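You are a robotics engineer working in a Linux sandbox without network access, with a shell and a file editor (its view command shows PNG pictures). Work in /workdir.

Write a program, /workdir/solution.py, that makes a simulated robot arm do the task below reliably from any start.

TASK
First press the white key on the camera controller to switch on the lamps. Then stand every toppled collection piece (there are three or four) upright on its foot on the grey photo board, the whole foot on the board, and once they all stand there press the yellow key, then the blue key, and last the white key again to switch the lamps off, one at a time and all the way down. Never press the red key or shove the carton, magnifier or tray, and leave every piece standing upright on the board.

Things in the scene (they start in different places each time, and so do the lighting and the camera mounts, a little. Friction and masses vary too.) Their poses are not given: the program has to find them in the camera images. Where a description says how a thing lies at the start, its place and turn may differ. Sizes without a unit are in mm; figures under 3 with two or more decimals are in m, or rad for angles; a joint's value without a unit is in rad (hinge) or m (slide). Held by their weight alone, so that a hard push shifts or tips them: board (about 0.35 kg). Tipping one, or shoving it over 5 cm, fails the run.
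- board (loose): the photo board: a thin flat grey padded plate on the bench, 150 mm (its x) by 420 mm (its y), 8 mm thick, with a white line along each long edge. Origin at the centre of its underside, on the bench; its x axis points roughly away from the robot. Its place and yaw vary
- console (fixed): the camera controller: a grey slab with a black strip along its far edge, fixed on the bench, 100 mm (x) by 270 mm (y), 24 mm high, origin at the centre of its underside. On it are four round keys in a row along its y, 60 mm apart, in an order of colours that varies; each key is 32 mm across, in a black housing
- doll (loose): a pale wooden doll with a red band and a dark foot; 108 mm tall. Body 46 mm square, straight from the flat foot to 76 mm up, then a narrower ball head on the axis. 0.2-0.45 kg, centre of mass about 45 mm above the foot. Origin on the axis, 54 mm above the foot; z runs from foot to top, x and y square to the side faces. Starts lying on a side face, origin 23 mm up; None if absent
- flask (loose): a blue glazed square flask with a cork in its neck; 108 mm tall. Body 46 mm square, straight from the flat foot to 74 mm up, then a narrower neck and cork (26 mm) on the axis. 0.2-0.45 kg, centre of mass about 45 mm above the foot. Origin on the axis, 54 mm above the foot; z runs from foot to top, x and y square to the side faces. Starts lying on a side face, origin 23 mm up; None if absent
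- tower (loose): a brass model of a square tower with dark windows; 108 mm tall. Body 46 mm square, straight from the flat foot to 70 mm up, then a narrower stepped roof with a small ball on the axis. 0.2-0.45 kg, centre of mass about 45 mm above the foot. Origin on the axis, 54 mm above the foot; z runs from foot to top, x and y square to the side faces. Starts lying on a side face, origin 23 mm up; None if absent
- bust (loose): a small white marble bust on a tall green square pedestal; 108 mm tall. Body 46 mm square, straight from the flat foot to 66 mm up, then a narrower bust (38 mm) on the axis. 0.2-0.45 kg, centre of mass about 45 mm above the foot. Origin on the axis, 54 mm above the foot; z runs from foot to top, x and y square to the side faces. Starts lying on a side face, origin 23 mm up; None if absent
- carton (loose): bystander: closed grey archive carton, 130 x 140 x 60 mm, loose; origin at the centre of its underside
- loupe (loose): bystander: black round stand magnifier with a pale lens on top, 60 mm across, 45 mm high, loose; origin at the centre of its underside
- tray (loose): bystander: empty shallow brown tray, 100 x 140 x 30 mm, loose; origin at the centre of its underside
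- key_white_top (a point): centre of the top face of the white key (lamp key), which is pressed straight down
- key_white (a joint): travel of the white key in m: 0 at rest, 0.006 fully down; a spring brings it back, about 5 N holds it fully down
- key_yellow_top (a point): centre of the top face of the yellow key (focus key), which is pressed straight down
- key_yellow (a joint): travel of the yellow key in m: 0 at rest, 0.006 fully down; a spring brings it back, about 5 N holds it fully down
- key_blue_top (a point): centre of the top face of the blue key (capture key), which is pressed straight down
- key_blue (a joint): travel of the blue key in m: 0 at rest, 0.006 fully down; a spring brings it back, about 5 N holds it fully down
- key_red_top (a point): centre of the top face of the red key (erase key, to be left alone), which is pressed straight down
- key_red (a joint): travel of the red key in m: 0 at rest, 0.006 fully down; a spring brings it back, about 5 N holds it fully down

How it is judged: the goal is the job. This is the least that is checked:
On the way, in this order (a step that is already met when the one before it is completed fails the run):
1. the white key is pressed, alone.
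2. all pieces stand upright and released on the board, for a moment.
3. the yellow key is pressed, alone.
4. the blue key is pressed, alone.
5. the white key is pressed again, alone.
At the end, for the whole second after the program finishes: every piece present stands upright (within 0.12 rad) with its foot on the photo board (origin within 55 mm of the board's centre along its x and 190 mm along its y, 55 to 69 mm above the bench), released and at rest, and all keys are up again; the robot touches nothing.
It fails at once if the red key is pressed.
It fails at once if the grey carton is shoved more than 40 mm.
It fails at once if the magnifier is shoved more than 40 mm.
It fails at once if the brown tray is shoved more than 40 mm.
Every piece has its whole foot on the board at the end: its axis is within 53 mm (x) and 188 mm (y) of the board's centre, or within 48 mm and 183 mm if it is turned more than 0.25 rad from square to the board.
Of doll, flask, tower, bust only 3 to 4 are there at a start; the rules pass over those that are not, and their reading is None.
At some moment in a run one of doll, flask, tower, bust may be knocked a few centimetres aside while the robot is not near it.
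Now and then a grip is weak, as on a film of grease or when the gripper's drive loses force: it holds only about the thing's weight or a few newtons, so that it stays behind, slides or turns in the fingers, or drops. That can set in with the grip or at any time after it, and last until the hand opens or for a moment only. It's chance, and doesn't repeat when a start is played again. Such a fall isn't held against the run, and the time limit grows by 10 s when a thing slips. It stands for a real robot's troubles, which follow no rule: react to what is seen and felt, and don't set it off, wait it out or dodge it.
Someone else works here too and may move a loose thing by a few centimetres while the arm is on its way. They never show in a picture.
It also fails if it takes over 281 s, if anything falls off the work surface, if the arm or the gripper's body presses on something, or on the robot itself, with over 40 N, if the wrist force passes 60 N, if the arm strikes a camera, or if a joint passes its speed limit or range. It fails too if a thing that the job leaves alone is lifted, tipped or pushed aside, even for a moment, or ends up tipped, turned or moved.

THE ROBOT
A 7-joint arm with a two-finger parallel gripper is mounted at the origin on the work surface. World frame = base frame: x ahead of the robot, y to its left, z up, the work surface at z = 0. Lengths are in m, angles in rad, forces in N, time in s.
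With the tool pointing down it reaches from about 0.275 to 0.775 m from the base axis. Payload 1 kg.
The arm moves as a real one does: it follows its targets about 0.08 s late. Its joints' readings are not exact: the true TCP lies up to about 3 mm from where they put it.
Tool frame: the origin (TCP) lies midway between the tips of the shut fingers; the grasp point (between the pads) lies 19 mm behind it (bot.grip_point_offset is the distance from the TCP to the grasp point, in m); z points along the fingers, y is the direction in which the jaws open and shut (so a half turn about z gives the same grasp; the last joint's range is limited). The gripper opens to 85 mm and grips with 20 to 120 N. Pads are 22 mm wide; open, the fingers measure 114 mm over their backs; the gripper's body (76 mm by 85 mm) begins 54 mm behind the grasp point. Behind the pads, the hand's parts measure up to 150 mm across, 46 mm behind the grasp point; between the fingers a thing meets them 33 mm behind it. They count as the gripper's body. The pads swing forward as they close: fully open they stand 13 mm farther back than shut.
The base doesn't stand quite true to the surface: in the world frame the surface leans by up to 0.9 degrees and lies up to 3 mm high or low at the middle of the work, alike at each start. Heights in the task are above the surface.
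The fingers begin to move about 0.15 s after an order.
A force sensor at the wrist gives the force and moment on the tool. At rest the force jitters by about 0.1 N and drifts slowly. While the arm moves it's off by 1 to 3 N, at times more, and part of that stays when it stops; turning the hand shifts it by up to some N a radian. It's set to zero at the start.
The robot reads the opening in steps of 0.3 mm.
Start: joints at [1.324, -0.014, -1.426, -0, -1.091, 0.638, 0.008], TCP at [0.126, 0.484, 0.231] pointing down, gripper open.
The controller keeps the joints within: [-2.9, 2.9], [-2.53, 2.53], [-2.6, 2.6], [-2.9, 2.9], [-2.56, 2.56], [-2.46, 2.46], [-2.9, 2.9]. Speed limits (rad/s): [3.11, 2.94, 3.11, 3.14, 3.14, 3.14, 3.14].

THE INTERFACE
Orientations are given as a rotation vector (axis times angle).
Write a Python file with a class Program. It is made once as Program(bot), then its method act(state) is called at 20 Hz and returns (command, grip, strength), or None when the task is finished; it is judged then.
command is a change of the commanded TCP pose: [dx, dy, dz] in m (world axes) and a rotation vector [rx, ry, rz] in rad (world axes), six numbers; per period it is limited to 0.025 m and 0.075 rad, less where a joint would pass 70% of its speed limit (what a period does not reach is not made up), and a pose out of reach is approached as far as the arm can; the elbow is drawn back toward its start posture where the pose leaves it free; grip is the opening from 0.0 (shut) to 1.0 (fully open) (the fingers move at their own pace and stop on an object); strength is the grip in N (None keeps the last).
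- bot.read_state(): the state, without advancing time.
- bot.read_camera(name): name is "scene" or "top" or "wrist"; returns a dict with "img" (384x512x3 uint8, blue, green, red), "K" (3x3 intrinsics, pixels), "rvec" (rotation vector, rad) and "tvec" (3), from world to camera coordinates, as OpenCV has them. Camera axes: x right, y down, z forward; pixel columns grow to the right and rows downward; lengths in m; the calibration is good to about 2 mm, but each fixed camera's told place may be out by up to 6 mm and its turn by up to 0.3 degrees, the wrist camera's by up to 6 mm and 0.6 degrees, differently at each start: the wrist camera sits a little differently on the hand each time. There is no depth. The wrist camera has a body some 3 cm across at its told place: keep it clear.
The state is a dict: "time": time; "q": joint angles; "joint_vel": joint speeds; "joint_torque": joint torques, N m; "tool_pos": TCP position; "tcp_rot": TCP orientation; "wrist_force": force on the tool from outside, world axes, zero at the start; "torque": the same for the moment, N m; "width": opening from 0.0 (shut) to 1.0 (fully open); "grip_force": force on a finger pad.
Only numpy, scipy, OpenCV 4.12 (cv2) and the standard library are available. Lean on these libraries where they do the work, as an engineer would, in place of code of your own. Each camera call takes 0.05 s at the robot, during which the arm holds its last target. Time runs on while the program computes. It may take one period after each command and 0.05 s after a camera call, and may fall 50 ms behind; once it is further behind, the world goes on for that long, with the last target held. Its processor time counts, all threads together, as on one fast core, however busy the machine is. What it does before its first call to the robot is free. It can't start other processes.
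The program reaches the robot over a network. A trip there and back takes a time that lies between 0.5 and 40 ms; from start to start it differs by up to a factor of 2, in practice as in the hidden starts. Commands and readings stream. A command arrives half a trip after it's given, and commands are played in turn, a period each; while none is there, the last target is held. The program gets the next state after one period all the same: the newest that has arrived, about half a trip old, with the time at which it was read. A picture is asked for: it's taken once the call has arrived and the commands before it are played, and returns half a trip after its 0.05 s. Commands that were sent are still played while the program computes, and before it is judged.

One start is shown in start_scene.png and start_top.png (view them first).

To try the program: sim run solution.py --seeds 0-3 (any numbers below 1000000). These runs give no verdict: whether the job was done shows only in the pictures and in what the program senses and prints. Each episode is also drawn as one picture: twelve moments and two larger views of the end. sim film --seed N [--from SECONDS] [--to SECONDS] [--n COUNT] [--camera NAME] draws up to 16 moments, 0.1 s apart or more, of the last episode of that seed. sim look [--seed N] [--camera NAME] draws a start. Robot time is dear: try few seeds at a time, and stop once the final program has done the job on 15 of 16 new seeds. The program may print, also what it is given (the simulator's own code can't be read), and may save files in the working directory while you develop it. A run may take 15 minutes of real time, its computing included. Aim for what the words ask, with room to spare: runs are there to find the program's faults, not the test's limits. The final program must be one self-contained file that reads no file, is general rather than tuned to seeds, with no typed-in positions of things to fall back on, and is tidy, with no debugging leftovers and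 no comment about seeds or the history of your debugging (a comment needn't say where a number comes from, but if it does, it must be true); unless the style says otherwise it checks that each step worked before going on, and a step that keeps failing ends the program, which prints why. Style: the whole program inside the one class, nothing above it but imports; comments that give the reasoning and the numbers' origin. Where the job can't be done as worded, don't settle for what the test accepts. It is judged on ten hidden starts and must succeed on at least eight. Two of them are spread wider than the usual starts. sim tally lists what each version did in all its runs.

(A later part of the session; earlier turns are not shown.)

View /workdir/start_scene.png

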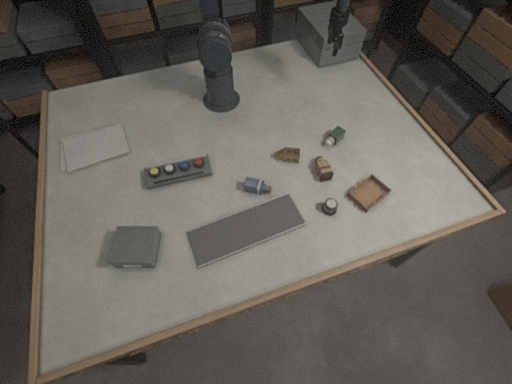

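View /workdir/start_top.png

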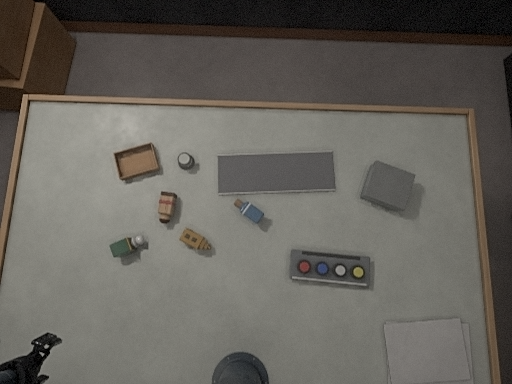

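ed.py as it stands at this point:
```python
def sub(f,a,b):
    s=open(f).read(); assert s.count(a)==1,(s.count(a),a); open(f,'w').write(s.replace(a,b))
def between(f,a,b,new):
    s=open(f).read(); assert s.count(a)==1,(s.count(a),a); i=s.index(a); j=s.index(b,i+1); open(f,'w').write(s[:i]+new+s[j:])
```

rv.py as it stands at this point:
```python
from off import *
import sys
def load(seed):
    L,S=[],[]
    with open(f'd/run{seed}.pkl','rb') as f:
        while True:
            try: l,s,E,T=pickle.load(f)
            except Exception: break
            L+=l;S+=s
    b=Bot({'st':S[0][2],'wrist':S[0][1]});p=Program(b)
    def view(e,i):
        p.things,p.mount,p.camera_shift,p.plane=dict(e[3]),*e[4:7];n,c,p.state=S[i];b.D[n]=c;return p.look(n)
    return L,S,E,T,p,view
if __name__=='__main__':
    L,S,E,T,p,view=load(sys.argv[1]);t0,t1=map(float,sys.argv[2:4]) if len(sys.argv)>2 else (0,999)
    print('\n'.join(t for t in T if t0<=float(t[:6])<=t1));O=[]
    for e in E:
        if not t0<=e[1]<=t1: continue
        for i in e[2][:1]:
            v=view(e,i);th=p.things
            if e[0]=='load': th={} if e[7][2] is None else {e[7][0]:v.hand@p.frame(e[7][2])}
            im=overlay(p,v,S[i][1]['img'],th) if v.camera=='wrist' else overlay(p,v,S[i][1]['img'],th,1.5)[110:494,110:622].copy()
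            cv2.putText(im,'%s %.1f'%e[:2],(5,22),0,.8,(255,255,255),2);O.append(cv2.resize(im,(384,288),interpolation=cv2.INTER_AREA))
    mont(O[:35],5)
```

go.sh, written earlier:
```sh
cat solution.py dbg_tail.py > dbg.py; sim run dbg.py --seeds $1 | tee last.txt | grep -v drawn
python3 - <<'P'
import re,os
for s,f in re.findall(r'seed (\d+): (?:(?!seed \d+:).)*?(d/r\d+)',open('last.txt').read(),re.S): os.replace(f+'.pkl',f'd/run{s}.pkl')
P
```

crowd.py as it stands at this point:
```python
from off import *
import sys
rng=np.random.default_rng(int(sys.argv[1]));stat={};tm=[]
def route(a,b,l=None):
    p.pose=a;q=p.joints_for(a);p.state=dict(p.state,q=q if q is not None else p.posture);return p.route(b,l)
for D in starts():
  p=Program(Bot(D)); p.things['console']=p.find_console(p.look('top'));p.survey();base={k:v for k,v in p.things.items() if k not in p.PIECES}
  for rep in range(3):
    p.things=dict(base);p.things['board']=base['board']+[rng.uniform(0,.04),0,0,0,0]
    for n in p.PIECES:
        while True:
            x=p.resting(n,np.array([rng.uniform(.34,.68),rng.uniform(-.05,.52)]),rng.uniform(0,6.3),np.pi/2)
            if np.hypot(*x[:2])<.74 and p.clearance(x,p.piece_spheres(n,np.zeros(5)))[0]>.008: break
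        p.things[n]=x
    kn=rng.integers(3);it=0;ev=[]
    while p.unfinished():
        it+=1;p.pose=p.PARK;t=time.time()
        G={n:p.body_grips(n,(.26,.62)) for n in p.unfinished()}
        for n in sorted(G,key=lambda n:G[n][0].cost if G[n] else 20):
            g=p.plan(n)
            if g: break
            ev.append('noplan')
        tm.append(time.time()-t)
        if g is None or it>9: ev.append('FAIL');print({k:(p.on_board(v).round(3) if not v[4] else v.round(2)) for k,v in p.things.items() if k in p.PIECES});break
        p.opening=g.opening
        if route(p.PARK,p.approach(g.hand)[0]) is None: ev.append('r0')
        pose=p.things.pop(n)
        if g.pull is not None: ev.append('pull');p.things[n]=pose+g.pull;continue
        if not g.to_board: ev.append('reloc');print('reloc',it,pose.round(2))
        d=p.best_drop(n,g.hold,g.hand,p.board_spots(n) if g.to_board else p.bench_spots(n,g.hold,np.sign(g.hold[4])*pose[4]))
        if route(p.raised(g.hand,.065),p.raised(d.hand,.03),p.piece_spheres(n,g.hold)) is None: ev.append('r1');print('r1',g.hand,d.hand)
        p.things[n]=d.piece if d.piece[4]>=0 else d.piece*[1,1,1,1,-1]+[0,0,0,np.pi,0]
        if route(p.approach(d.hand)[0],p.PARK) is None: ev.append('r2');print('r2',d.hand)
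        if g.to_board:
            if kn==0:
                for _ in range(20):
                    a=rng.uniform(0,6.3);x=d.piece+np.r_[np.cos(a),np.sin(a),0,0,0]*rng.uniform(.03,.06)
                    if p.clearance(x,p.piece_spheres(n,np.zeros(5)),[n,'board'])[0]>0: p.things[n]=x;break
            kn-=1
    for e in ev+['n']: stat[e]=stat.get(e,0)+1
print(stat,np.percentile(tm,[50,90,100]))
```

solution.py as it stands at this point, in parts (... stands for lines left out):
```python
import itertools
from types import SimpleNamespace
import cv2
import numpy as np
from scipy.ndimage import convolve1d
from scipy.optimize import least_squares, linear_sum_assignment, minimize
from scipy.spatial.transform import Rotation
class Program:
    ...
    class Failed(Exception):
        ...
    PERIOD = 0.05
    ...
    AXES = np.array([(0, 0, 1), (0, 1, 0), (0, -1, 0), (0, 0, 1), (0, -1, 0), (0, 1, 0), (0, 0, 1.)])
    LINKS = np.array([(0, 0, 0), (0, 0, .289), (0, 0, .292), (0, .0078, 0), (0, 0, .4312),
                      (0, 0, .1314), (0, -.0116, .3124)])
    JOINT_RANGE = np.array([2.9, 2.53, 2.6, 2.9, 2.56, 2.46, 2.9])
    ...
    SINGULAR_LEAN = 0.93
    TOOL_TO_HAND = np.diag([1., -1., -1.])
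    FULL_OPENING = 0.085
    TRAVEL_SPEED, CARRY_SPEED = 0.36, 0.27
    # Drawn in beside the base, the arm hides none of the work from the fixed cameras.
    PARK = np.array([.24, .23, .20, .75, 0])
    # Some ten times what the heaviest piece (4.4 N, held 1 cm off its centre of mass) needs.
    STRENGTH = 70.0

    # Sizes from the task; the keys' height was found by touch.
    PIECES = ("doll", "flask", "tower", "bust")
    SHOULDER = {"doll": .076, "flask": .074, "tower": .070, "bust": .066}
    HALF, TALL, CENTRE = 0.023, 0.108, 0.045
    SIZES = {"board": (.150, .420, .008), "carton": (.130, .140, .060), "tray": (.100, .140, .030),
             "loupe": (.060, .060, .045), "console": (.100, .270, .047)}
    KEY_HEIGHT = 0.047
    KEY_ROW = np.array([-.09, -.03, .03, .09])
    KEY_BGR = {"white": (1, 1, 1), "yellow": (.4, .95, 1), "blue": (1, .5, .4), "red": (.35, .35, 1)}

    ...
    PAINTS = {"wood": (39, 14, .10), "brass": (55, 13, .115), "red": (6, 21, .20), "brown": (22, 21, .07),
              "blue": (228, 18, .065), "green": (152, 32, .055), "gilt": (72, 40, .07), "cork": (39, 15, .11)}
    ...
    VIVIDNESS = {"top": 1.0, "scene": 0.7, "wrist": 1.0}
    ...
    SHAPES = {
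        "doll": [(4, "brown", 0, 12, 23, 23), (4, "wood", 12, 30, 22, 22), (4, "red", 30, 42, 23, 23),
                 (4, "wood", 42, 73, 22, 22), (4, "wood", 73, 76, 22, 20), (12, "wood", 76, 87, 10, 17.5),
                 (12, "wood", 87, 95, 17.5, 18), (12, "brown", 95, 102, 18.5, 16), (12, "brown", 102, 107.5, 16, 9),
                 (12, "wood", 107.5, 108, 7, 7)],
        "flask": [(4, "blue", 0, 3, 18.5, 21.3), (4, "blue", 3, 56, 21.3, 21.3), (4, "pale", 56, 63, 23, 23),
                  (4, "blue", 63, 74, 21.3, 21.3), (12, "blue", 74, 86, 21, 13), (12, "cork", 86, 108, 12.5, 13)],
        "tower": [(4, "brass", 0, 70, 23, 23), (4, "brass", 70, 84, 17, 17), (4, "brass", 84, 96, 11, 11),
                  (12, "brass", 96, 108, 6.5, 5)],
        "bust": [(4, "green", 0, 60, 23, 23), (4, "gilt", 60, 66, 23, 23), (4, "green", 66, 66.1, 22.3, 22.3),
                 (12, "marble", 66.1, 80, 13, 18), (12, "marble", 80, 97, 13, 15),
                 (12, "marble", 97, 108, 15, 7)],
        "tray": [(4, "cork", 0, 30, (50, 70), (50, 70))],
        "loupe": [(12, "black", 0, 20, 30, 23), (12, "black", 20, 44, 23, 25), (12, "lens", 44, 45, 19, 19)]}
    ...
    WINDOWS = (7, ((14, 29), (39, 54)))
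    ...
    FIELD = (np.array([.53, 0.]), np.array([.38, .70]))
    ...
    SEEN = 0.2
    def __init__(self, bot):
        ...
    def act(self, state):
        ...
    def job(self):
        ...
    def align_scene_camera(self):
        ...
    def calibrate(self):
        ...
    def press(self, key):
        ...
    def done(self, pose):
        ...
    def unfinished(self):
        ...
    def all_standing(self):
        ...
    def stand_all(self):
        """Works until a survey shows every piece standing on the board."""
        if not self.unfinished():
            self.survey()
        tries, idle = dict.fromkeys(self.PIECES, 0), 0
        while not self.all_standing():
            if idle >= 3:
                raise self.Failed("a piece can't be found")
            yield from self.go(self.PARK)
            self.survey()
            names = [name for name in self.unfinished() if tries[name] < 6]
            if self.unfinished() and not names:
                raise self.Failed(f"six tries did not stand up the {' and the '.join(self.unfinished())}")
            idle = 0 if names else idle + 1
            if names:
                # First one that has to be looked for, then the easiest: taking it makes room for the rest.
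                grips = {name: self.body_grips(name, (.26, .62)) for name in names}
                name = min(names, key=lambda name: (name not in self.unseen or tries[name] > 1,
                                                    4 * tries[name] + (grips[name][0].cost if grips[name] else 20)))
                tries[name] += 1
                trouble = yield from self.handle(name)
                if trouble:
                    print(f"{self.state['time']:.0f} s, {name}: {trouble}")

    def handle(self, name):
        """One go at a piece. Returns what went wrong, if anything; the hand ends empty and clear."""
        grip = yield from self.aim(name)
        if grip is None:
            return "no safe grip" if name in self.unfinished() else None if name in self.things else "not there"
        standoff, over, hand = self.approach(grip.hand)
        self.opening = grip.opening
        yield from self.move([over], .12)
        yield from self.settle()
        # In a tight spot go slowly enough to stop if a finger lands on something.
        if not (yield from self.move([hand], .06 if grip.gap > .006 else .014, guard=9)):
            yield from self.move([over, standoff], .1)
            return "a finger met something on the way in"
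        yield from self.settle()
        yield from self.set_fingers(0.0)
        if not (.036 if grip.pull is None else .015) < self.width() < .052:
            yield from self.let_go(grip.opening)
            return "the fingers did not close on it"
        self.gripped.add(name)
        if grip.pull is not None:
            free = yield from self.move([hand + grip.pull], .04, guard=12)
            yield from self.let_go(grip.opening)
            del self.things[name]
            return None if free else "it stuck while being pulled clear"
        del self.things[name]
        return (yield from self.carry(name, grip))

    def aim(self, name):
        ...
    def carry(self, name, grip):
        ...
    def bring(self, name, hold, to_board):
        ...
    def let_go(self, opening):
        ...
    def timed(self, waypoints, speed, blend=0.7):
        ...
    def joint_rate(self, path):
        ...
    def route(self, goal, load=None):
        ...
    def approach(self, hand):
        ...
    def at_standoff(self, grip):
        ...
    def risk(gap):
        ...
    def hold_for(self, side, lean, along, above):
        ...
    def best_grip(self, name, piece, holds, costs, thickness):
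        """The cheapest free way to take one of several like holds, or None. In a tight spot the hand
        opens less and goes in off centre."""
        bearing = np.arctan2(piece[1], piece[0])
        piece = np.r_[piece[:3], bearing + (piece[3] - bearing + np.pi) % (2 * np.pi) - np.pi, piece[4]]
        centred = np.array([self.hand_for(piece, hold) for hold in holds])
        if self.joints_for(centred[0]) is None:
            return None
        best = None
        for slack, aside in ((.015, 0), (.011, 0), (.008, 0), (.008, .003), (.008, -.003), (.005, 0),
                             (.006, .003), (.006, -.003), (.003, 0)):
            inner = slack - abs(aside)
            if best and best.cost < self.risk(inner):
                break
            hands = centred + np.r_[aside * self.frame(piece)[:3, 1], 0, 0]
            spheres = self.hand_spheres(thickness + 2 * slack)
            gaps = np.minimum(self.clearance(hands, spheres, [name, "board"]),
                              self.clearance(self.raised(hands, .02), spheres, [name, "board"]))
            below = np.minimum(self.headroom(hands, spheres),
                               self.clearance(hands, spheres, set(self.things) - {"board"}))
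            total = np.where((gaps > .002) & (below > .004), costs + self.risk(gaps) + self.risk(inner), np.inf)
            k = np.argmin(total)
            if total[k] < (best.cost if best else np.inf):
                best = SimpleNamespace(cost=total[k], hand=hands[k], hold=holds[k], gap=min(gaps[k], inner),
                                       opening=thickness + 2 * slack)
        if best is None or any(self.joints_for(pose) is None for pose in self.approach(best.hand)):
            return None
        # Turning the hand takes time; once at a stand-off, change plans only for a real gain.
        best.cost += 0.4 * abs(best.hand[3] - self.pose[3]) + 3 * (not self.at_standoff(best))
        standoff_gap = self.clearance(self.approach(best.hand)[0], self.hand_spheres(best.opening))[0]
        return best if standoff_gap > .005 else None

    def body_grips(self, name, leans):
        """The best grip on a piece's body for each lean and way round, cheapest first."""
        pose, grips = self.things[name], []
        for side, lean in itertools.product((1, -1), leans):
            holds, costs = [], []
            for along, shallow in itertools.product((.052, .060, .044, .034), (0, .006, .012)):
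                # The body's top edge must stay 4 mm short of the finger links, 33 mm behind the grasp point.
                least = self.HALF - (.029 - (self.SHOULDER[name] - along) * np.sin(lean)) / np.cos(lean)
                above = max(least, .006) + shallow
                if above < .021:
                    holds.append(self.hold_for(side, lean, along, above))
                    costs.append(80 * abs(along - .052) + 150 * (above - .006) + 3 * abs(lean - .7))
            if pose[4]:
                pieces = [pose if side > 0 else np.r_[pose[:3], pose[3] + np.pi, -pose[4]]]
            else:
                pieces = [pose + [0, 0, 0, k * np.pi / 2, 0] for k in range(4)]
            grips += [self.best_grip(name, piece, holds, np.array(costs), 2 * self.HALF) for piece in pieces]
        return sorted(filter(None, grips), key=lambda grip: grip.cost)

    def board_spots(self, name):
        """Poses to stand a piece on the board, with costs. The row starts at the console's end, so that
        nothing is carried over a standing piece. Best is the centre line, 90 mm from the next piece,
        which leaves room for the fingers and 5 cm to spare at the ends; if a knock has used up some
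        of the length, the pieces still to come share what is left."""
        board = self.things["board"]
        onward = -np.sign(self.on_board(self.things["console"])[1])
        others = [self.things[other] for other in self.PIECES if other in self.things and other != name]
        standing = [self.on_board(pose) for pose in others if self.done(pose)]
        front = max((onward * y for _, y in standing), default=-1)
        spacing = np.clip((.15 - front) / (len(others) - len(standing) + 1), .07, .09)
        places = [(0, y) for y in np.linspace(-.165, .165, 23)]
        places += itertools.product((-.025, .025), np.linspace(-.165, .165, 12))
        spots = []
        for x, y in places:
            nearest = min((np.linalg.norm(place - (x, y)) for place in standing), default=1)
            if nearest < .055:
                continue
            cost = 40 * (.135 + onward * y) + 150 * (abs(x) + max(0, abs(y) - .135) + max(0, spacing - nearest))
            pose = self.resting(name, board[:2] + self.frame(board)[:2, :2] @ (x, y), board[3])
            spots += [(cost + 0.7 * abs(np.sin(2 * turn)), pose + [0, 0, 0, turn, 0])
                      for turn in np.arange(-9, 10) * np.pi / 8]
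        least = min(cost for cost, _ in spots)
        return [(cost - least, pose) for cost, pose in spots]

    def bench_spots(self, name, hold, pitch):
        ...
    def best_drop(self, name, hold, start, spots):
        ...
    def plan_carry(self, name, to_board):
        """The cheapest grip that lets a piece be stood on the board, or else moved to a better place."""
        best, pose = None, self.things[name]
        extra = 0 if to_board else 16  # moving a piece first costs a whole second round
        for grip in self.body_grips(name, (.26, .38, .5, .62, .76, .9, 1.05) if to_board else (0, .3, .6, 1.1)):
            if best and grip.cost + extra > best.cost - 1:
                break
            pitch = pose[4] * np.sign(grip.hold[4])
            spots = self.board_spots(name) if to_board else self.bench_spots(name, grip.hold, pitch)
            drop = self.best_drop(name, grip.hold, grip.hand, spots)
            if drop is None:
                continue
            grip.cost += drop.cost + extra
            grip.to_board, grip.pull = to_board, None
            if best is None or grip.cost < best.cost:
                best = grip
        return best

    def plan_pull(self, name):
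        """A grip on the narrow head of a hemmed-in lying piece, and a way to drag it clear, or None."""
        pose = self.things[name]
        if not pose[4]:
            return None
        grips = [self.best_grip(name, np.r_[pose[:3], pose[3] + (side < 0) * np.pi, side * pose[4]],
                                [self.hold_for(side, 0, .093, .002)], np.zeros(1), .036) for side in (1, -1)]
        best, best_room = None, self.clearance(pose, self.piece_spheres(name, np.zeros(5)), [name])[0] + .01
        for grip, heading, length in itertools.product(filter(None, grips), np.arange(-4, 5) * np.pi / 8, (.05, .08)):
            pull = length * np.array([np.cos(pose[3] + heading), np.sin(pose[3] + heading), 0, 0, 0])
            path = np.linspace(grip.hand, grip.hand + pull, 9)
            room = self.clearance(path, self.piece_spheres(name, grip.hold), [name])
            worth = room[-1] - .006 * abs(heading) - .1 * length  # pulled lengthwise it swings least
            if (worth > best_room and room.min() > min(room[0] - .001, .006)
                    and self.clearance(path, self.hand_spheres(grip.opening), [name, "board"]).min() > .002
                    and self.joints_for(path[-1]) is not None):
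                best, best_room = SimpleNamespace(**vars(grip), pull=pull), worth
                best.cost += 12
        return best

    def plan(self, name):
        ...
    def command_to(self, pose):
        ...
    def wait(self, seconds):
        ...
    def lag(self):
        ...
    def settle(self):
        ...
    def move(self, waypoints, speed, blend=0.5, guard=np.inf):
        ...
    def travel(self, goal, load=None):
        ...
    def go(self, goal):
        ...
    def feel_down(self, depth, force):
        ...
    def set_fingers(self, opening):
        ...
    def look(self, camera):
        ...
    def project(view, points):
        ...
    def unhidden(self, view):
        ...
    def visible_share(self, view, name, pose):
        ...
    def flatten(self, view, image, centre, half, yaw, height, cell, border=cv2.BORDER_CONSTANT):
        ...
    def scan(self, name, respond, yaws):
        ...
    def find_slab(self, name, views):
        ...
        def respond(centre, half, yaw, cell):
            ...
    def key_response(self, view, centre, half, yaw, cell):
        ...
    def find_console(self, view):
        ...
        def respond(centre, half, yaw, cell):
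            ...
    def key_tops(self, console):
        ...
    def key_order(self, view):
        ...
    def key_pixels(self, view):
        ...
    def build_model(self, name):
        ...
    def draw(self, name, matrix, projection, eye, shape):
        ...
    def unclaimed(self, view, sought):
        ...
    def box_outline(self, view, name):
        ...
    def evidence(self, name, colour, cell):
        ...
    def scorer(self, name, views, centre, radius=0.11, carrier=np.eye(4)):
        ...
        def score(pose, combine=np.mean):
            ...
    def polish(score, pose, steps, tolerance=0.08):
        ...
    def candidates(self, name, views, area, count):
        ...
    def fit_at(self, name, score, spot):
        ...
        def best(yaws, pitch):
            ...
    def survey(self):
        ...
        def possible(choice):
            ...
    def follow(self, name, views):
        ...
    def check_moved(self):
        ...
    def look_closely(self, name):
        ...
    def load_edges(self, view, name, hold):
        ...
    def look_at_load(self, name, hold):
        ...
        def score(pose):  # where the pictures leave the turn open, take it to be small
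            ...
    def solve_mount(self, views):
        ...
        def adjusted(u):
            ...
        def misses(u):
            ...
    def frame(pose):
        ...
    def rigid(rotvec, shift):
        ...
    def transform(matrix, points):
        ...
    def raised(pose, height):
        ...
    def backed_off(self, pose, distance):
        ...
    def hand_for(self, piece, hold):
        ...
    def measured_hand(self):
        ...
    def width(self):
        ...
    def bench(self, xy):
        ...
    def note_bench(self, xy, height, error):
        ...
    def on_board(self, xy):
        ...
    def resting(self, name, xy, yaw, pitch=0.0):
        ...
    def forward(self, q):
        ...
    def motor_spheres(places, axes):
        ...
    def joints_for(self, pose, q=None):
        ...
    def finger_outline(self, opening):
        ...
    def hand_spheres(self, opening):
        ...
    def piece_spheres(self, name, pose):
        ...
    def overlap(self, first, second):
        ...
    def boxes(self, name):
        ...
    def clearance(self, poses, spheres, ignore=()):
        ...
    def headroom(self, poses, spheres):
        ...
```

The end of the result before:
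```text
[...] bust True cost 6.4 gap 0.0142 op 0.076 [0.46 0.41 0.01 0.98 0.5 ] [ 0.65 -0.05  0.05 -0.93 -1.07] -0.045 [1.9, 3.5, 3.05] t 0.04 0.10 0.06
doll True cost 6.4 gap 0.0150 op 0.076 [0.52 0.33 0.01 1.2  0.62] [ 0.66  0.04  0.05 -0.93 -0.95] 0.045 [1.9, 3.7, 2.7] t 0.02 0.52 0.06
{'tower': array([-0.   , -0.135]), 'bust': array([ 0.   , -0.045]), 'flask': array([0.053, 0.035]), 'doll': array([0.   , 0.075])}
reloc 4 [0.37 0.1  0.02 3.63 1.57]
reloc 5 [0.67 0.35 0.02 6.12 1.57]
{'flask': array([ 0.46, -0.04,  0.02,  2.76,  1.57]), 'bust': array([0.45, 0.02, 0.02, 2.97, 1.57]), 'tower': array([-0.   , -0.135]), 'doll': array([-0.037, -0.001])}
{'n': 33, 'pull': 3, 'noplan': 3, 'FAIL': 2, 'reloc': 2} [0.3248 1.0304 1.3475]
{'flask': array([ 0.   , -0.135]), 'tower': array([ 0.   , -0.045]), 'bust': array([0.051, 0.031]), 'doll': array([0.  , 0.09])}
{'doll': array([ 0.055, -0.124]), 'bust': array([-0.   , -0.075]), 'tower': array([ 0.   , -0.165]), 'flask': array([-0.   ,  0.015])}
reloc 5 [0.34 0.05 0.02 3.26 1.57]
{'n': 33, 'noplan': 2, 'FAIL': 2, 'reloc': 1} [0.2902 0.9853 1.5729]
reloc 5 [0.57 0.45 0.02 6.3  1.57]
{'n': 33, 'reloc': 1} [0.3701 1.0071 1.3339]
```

```bash
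cd /workdir; cat > e.py <<'E'
from ed import *
f='solution.py'
sub(f,'''    HALF, TALL''','''    HEAD = {"doll": .036, "flask": .026, "tower": .022, "bust": .031}
    HALF, TALL''')
sub(f,"# Sizes from the task; the keys' height was found by touch.","# Sizes from the task; the heads' widths are measured in pictures and the keys' height by touch.")
sub(f,'opening=thickness + 2 * slack)\n        if best is None','thickness=thickness, opening=thickness + 2 * slack)\n        if best is None')
between(f,'            if pose[4]:\n                pieces = [pose if','    def board_spots','''            grips += [self.best_grip(name, piece, holds, np.array(costs), 2 * self.HALF)
                      for piece in self.ways_round(pose, side)]
        return sorted(filter(None, grips), key=lambda grip: grip.cost)

    def head_grips(self, name, leans):
        """Grips on the last 22 mm of a piece's narrow head: less sure, but they need less room."""
        grips = [self.best_grip(name, piece, [self.hold_for(side, lean, .097, .002)], np.full(1, 6.), self.HEAD[name])
                 for side, lean in itertools.product((1, -1), leans)
                 for piece in self.ways_round(self.things[name], side)]
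        return list(filter(None, grips))

    @staticmethod
    def ways_round(pose, side):
        """The ways to write a square piece's pose that suit a hold from the given side."""
        if pose[4]:
            return [pose if side > 0 else np.r_[pose[:3], pose[3] + np.pi, -pose[4]]]
        return [pose + [0, 0, 0, k * np.pi / 2, 0] for k in range(4)]

''')
between(f,'        for grip in self.body_grips(name, (.26, .38','            if best and grip.cost','''        grips = self.body_grips(name, (.26, .38, .5, .62, .76, .9, 1.05) if to_board else (0, .3, .6, 1.05))
        if not pose[4]:  # a standing piece hangs upright from its head
            grips += self.head_grips(name, (1.0, 1.3))
        for grip in sorted(grips, key=lambda grip: grip.cost):
''')
between(f,'        grips = [self.best_grip(name, np.r_[pose[:3], pose[3] + (side < 0)','        best, best_room','''        grips = self.head_grips(name, [0])
''')
sub(f,'itertools.product(filter(None, grips), np','itertools.product(grips, np')
sub(f,'best.cost += 12','best.cost += 9')
sub(f,'if not (.036 if grip.pull is None else .015) < self.width() < .052:','if not -.008 < self.width() - grip.thickness < .014:')
sub(f,'''standing = [self.on_board(pose) for pose in others if self.done(pose)]''','''standing = [self.on_board(pose) for pose in others if not pose[4] and abs(self.on_board(pose)[0]) < .075]''')
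between(f,'                # First one that has','                tries[name] += 1','''                name = min(names, key=lambda name: 6 * tries[name] + self.difficulty(name))
''')
sub(f,'''    def handle(''','''    def difficulty(self, name):
        """Orders the work. A lost piece comes first, then one knocked out of the row, then the one that
        is easiest to grip: taking it away makes room round the rest."""
        if name in self.unseen:
            return -5
        if not self.things[name][4]:
            return 0
        return min((grip.cost for grip in self.body_grips(name, (.26, .62))), default=20)

    def handle(''')
sub('crowd.py',"G={n:p.body_grips(n,(.26,.62)) for n in p.unfinished()}\n        for n in sorted(G,key=lambda n:G[n][0].cost if G[n] else 20):","for n in sorted(p.unfinished(),key=p.difficulty):")
E
python3 e.py; for i in 1 2 4; do OMP_NUM_THREADS=1 python3 crowd.py $i > c$i.txt 2>&1 & done; wait; cat c[124].txt
cp dbg_tail.py dbg_plain.py; cat >> dbg_tail.py <<'E'
Base2=Program
class Program(Base2):
    pulled=set(); redone=set(); force=None
    def plan(s,n):
        if n not in s.pulled and n in ('bust','tower'):
            g=s.plan_pull(n)
            if g: s.say('FORCED pull',g.pull,g.gap); return g
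        return super().plan(n)
    def body_grips(s,n,l): return [] if not s.things[n][4] else super().body_grips(n,l)
    def done(s,p): return False if s.force in s.things and p is s.things[s.force] else super().done(p)
    def handle(s,n):
        r=yield from super().handle(n); s.pulled.add(n)
        if n in s.things and s.done(s.things[n]) and n not in s.redone:
            s.redone.add(n); s.force=n; s.unseen.discard(n); r=yield from super().handle(n); s.force=None
        return r
E
bash go.sh 12; cp dbg_plain.py dbg_tail.py; python3 rv.py 12 35 300 | cut -c1-170| grep -v travel
```

View /workdir/m.png

```text
reloc 4 [0.37 0.1  0.02 3.63 1.57]
reloc 5 [0.67 0.35 0.02 6.12 1.57]
{'n': 33, 'pull': 3, 'reloc': 2, 'noplan': 1} [0.335  1.0342 1.3613]
reloc 5 [0.34 0.05 0.02 3.26 1.57]
{'n': 33, 'reloc': 1} [0.2815 0.9412 1.3946]
reloc 5 [0.51 0.51 0.02 0.51 1.57]
reloc 4 [0.57 0.46 0.02 0.61 1.57]
reloc 5 [0.55 0.47 0.02 0.47 1.57]
reloc 4 [0.63 0.35 0.02 1.16 1.57]
{'reloc': 4, 'n': 33, 'pull': 2} [0.2676 1.0223 1.6225]
seed 12: ran (186.94 s, 11.39 s of it while the program computed)
  peaks (forces smoothed over 0.04 s; joint_speed as a share of its limit): {'wrist_N': 16.64, 'joint_speed': 0.53}; upsets: ['flask knocked at 15.7 s']
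  printed:
    d/r61155731
    Done at 185 s: 4 pieces stand on the board.
1 run
  36.0 close flask True [-0.0004 -0.0001 -0.     -1.5693  0.    ]
  36.0 plan flask (6.4, 0.015, 0.055999999999999994, array([ 0.6921, -0.2099,  0.0921,  1.4683, -0.5708]), True, None)
  40.9 load flask same w 0.0242 F 69
  42.0 load flask same w 0.0242 F 69
  45.0 feel True 33 0.0915 [-0.2 -0.1 -0.3  0.1 -0.   0.3  0.3 -0.2 -0.2 -0. ]
  45.0 load flask same w 0.0242 F 69
  45.0 bench [ 0.6916 -0.2178] 0.0022 [ 0.0011  0.0038 -0.0045]
  50.2 survey {'doll': [0.457, 0.492, 9.524], 'tower': [0.565, 0.263, 5.905], 'bust': [0.617, 0.32, 5.629], 'flask': [0.003, -0.137]}
  50.2 plan doll (6.3, 0.015, 0.076, array([ 0.463 ,  0.4923,  0.014 ,  0.0992, -0.76  ]), True, None)
  54.4 close doll True [ 0.0001  0.0042 -0.     -6.2829  0.    ]
  54.4 plan doll (3.0, 0.015, 0.076, array([ 0.4631,  0.4965,  0.014 ,  0.0994, -0.76  ]), True, None)
  59.4 load doll same w 0.0452 F 72
  64.5 load doll same w 0.0452 F 72
  67.3 feel True 26 0.0515 [-0.3 -0.4 -0.4 -0.3 -0.6 -0.  -0.3 -0.3  0.1 -0.1]
  67.3 load doll same w 0.0452 F 73
  67.3 bench [ 0.7    -0.1282] 0.0043 [ 0.0012  0.0052 -0.0045]
  69.5 plan doll (9.2, 0.015, 0.066, array([ 0.6991, -0.1363,  0.0919,  1.4668,  0.5708]), True, None)
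  70.7 close doll True [-0.0001  0.0013 -0.     -0.0011  0.    ]
  70.7 plan doll (6.2, 0.015, 0.066, array([ 0.6991, -0.135 ,  0.0919,  1.4657,  0.5708]), True, None)
  75.7 load doll same w 0.0327 F 70
  76.8 load doll same w 0.0327 F 70
  79.8 feel True 30 0.0927 [-0.2 -0.1  0.  -0.5 -0.6 -0.4 -0.4  0.1  0.1  4.1]
  79.8 load doll same w 0.0327 F 70
  79.8 bench [ 0.7    -0.1282] 0.0034 [ 0.0013  0.0056 -0.0044]
  84.4 survey {'tower': [0.564, 0.263, 5.88], 'bust': [0.617, 0.32, 5.62], 'flask': [0.001, -0.138], 'doll': [-0.001, -0.047]}
  84.4 FORCED pull [-0.0005 -0.05    0.      0.      0.    ] 0.00572986917474927
  87.2 close tower True [-0.0035  0.0026 -0.     -0.0004  0.    ]
  87.2 FORCED pull [ 0.0186 -0.0464  0.      0.      0.    ] 0.005606394322091738
  99.5 survey {'bust': [0.617, 0.32, 5.626], 'flask': [0.003, -0.137], 'doll': [-0.0, -0.048], 'tower': [0.579, 0.22, 5.883]}
  99.5 plan bust (6.9, 0.008, 0.062, array([ 0.615 ,  0.3217,  0.0129, -0.6576,  0.5   ]), True, None)
 102.4 close bust True [-0.0048  0.0029 -0.      0.0135  0.    ]
 102.4 plan bust (3.2, 0.011, 0.068, array([ 0.6038,  0.3293,  0.0129, -0.6441,  0.5   ]), True, None)
 107.4 load bust same w 0.0452 F 72
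 110.4 load bust same w 0.0452 F 72
 113.8 feel True 36 0.0443 [ 0.1  0.2 -0.3 -0.1  0.1  0.2  0.2  0.2  0.6  3.1]
 113.8 load bust same w 0.0452 F 72
 113.8 bench [ 0.7093 -0.0387] 0.0013 [ 0.0012  0.0049 -0.005 ]
 116.0 plan bust (9.3, 0.015, 0.061, array([ 0.7112, -0.041 ,  0.0892, -0.8894, -0.2708]), True, None)
 117.9 close bust True [-0.0035  0.001  -0.      1.5671  0.    ]
 117.9 plan bust (6.3, 0.015, 0.061, array([ 0.7077, -0.04  ,  0.0892, -0.8931, -0.2708]), True, None)
 122.9 load bust same w 0.0282 F 69
 125.1 load bust same w 0.0282 F 69
 128.3 feel True 32 0.0896 [-0.3 -0.5 -0.2 -0.2  0.1  0.   0.1 -0.2 -0.4  4.5]
 128.3 load bust same w 0.0282 F 70
 128.3 bench [ 0.7093 -0.0387] 0.0026 [ 0.0012  0.0051 -0.0049]
 133.0 survey {'flask': [0.002, -0.138], 'doll': [-0.001, -0.047], 'tower': [0.58, 0.219, 5.885], 'bust': [0.002, 0.041]}
 133.0 plan tower (5.0, 0.015, 0.076, array([ 0.576 ,  0.2209,  0.0142, -0.3984,  0.62  ]), True, None)
 135.8 close tower True [-0.0051  0.0033 -0.      0.0009  0.    ]
 135.8 plan tower (1.6, 0.0129, 0.076, array([ 0.5709,  0.2241,  0.0141, -0.3975,  0.62  ]), True, None)
 140.7 load tower same w 0.0452 F 72
 143.5 load tower same w 0.0452 F 72
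 147.0 feel True 38 0.0492 [-0.2 -0.6 -0.4 -0.5 -0.5 -0.2  0.  -0.1 -0.2  3.1]
 147.0 load tower same w 0.0452 F 72
 147.0 bench [0.7197 0.0507] 0.0 [ 0.001   0.0041 -0.0063]
 149.2 plan tower (9.5, 0.015, 0.052, array([ 0.7248,  0.0444,  0.0907, -0.8894, -0.5708]), True, None)
 150.6 close tower True [-0.0027  0.001  -0.      1.5646  0.    ]
 150.6 plan tower (6.5, 0.015, 0.052, array([ 0.722 ,  0.0453,  0.0907, -0.8956, -0.5708]), True, None)
 155.6 load tower same w 0.0314 F 70
 156.7 load tower same w 0.0314 F 70
 159.8 feel True 31 0.0915 [ 0.3 -0.  -0.1  0.1 -0.2 -0.2  0.1 -0.2  0.2  3.5]
 159.8 load tower same w 0.0314 F 70
 159.8 bench [0.7197 0.0507] 0.0022 [ 0.0011  0.0044 -0.0059]
 164.2 survey {'flask': [0.004, -0.136], 'doll': [0.001, -0.046], 'bust': [0.002, 0.042], 'tower': [0.002, 0.132]}
 170.6 feel True 42 0.0426 [-0.2 -0.1  1.4  2.1  2.1  2.9  3.   3.6  4.   4.5]
 171.8 bench [ 0.5259 -0.2134] 0.0016 [ 0.001   0.0052 -0.0048]
 171.8 survey {'flask': [0.005, -0.139], 'doll': [-0.001, -0.047], 'bust': [0.002, 0.041], 'tower': [0.003, 0.13]}
 177.1 feel True 43 0.0424 [0.4 0.4 1.8 2.7 2.8 3.1 3.6 4.  4.3 5.4]
 178.4 bench [ 0.5321 -0.1537] 0.0014 [ 0.0009  0.0055 -0.0047]
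 178.4 survey {'flask': [0.007, -0.137], 'doll': [0.002, -0.046], 'bust': [0.003, 0.042], 'tower': [0.001, 0.13]}
 183.8 feel True 43 0.0423 [-0.3 -0.1  1.8  2.   2.6  2.7  3.   3.8  4.   4.7]
 185.1 bench [ 0.5383 -0.094 ] 0.0013 [ 0.0009  0.0055 -0.0047]
 185.1 survey {'flask': [0.005, -0.136], 'doll': [-0.0, -0.046], 'bust': [0.002, 0.041], 'tower': [0.002, 0.13]}
```

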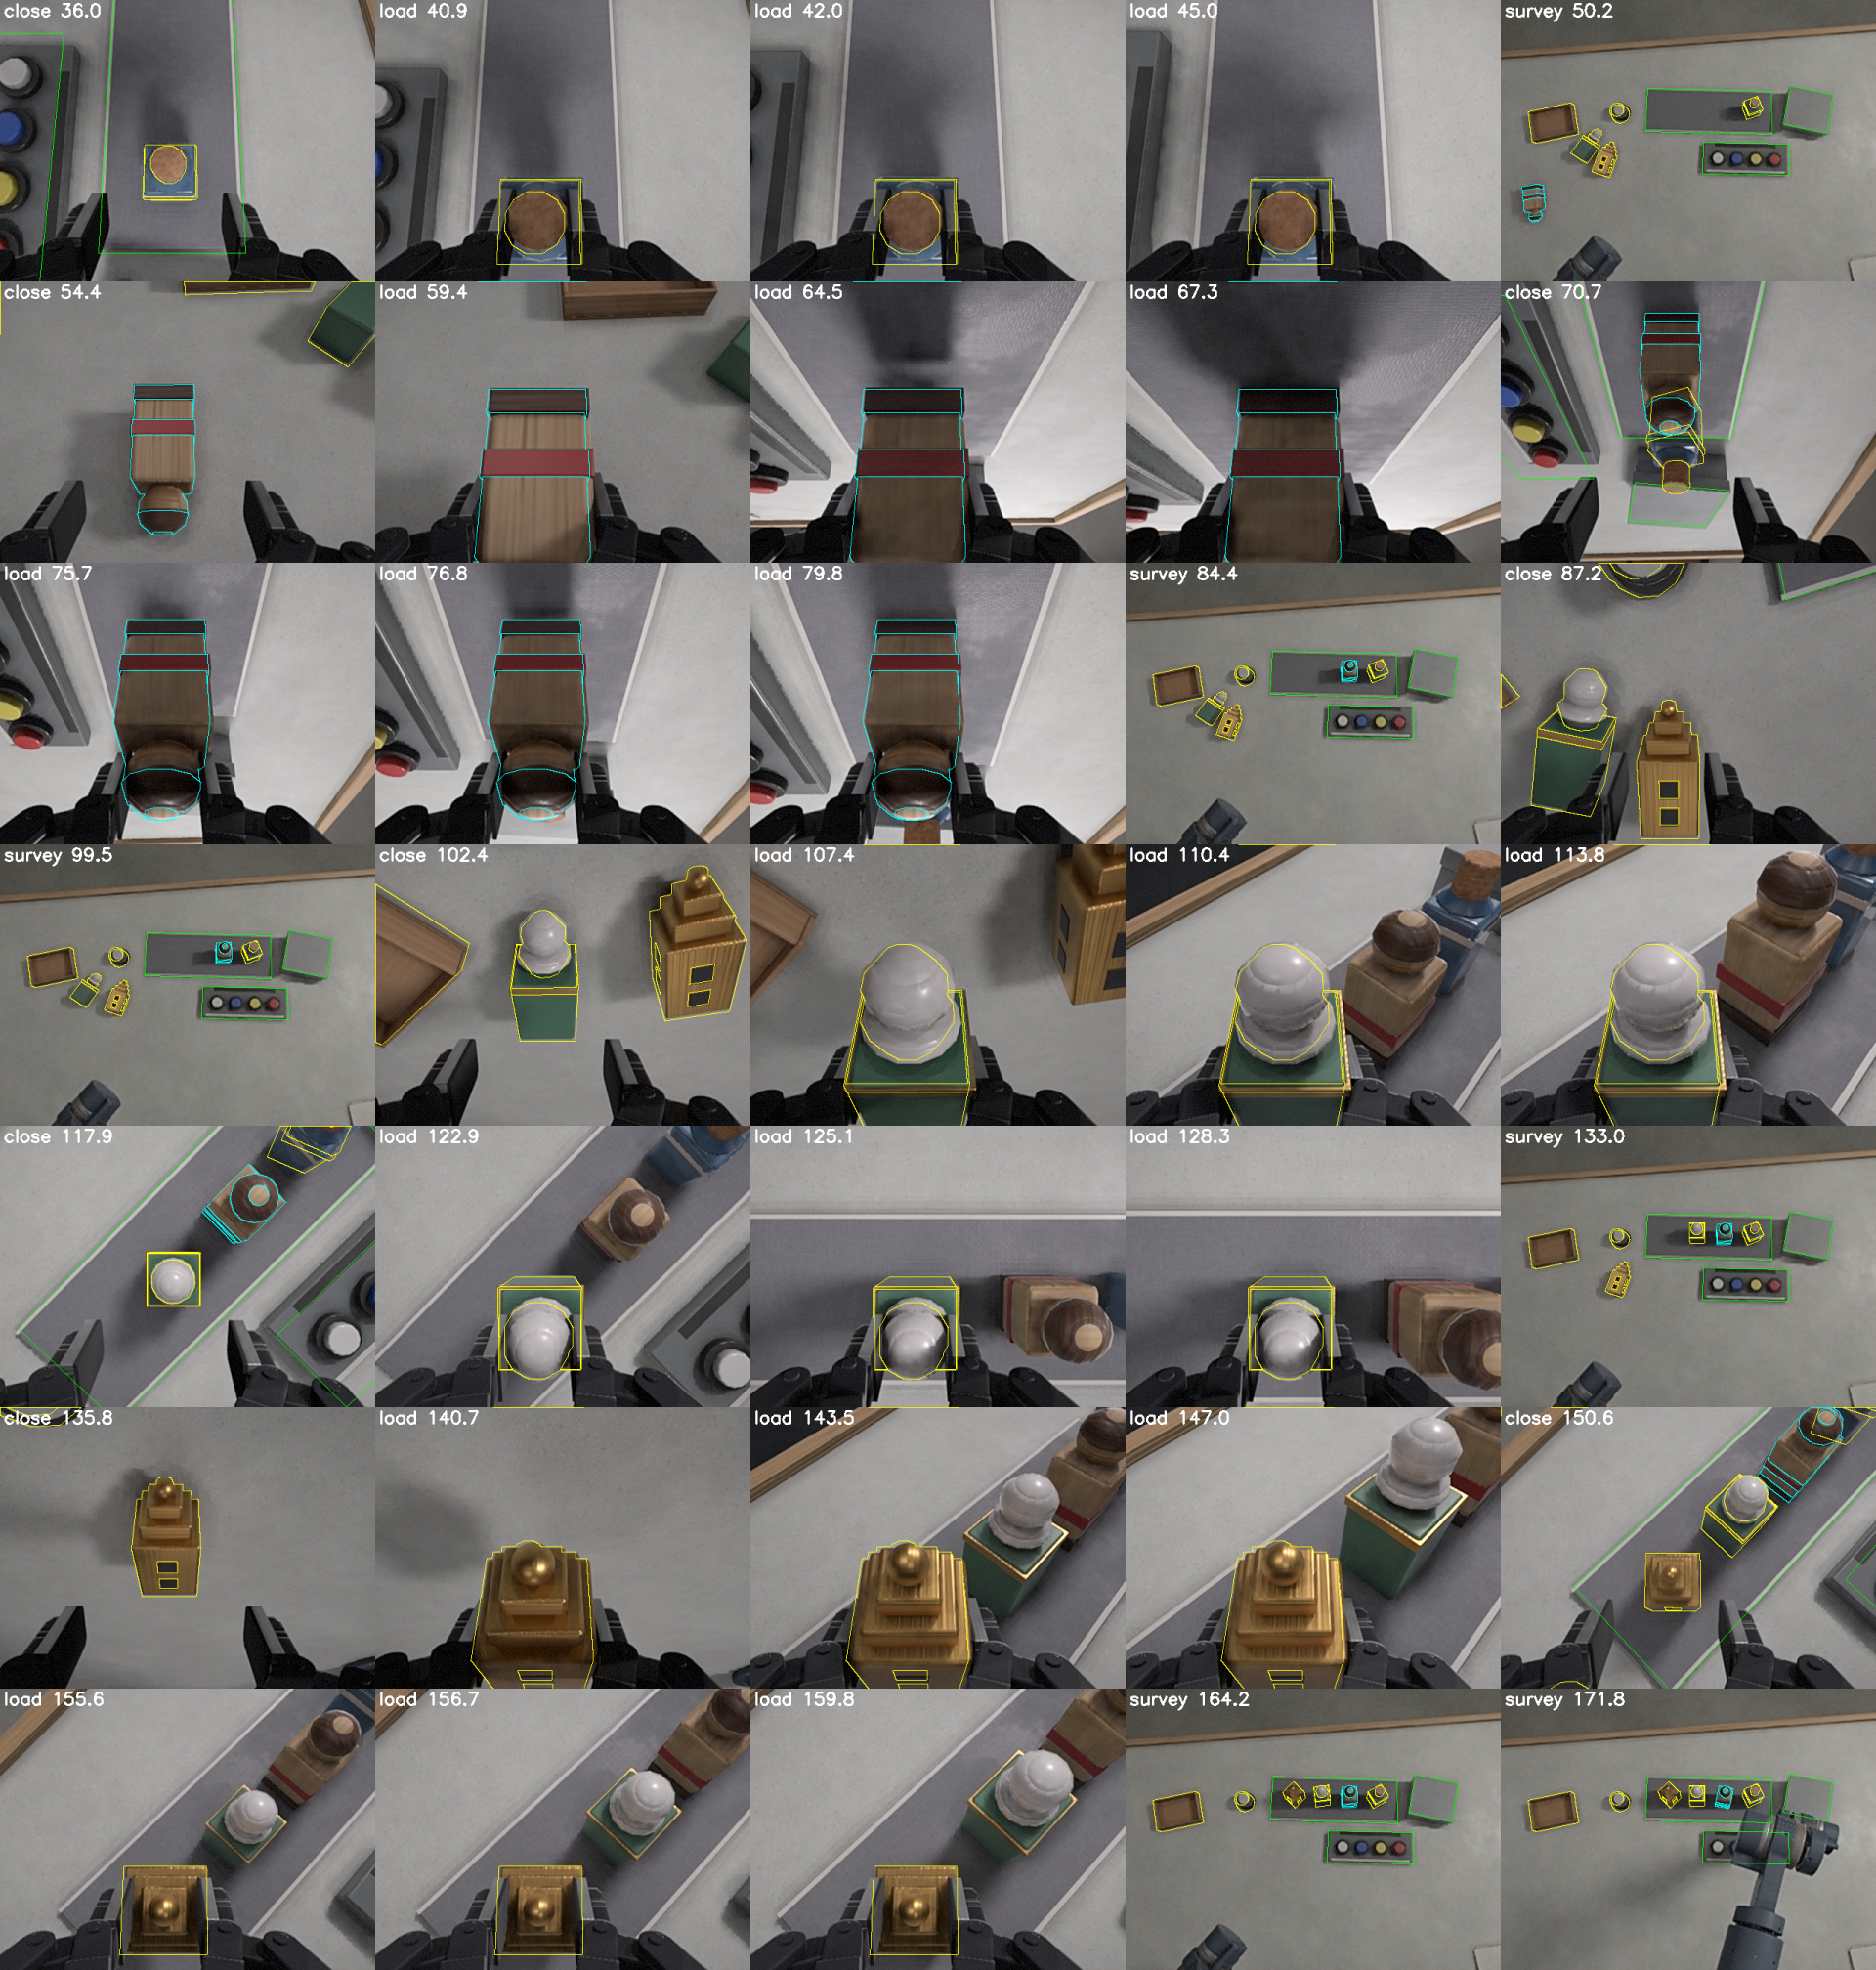

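```bash
cd /workdir; sed -i 's/"tower": .022, "bust": .031/"tower": .029, "bust": .031/; s/if not -.008 < self.width() - grip.thickness < .014:/if not -.010 < self.width() - grip.thickness < .008:/' solution.py; bash go.sh 2,30-35
```

```text
seed 2: ran (127.36 s, 10.59 s of it while the program computed)
  peaks (forces smoothed over 0.04 s; joint_speed as a share of its limit): {'wrist_N': 17.04, 'joint_speed': 0.53}; upsets: ['doll was moved 19 mm at 21.9 s', 'bust knocked at 59.7 s']
  printed:
    d/r62663121
    Done at 125 s: 4 pieces stand on the board.
seed 30: ran (124.28 s, 7.57 s of it while the program computed)
  peaks (forces smoothed over 0.04 s; joint_speed as a share of its limit): {'wrist_N': 18.3, 'joint_speed': 0.56}
  printed:
    d/r62359394
    77 s, doll: lost hold of it
    Done at 122 s: 3 pieces stand on the board.
seed 31: ran (99.43 s, 5.98 s of it while the program computed)
  peaks (forces smoothed over 0.04 s; joint_speed as a share of its limit): {'wrist_N': 18.71, 'joint_speed': 0.55}; upsets: ['doll was moved 18 mm at 2.8 s', 'bust knocked at 36.8 s']
  printed:
    d/r62233706
    Done at 98 s: 3 pieces stand on the board.
seed 32: ran (147.02 s, 13.74 s of it while the program computed)
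  peaks (forces smoothed over 0.04 s; joint_speed as a share of its limit): {'wrist_N': 17.4, 'joint_speed': 0.53}; upsets: ['tower knocked at 26.9 s']
  printed:
    d/r62321093
    33 s, doll: lost hold of it
    95 s, doll: lost hold of it
    Done at 145 s: 3 pieces stand on the board.
seed 33: ran (122.42 s, 9.25 s of it while the program computed)
  peaks (forces smoothed over 0.04 s; joint_speed as a share of its limit): {'wrist_N': 18.14, 'joint_speed': 0.56}; upsets: ['doll was moved 18 mm at 40.6 s', 'doll knocked at 58.9 s']
  printed:
    d/r60184447
    Done at 120 s: 3 pieces stand on the board.
seed 34: ran (102.15 s, 6.36 s of it while the program computed)
  peaks (forces smoothed over 0.04 s; joint_speed as a share of its limit): {'wrist_N': 14.84, 'joint_speed': 0.52}
  printed:
    d/r62514924
    Done at 100 s: 3 pieces stand on the board.
seed 35: ran (122.41 s, 8.47 s of it while the program computed)
  peaks (forces smoothed over 0.04 s; joint_speed as a share of its limit): {'wrist_N': 16.65, 'joint_speed': 0.56}; upsets: ['doll was moved 22 mm at 2.4 s']
  printed:
    d/r60063055
    Done at 120 s: 4 pieces stand on the board.
7 run
```

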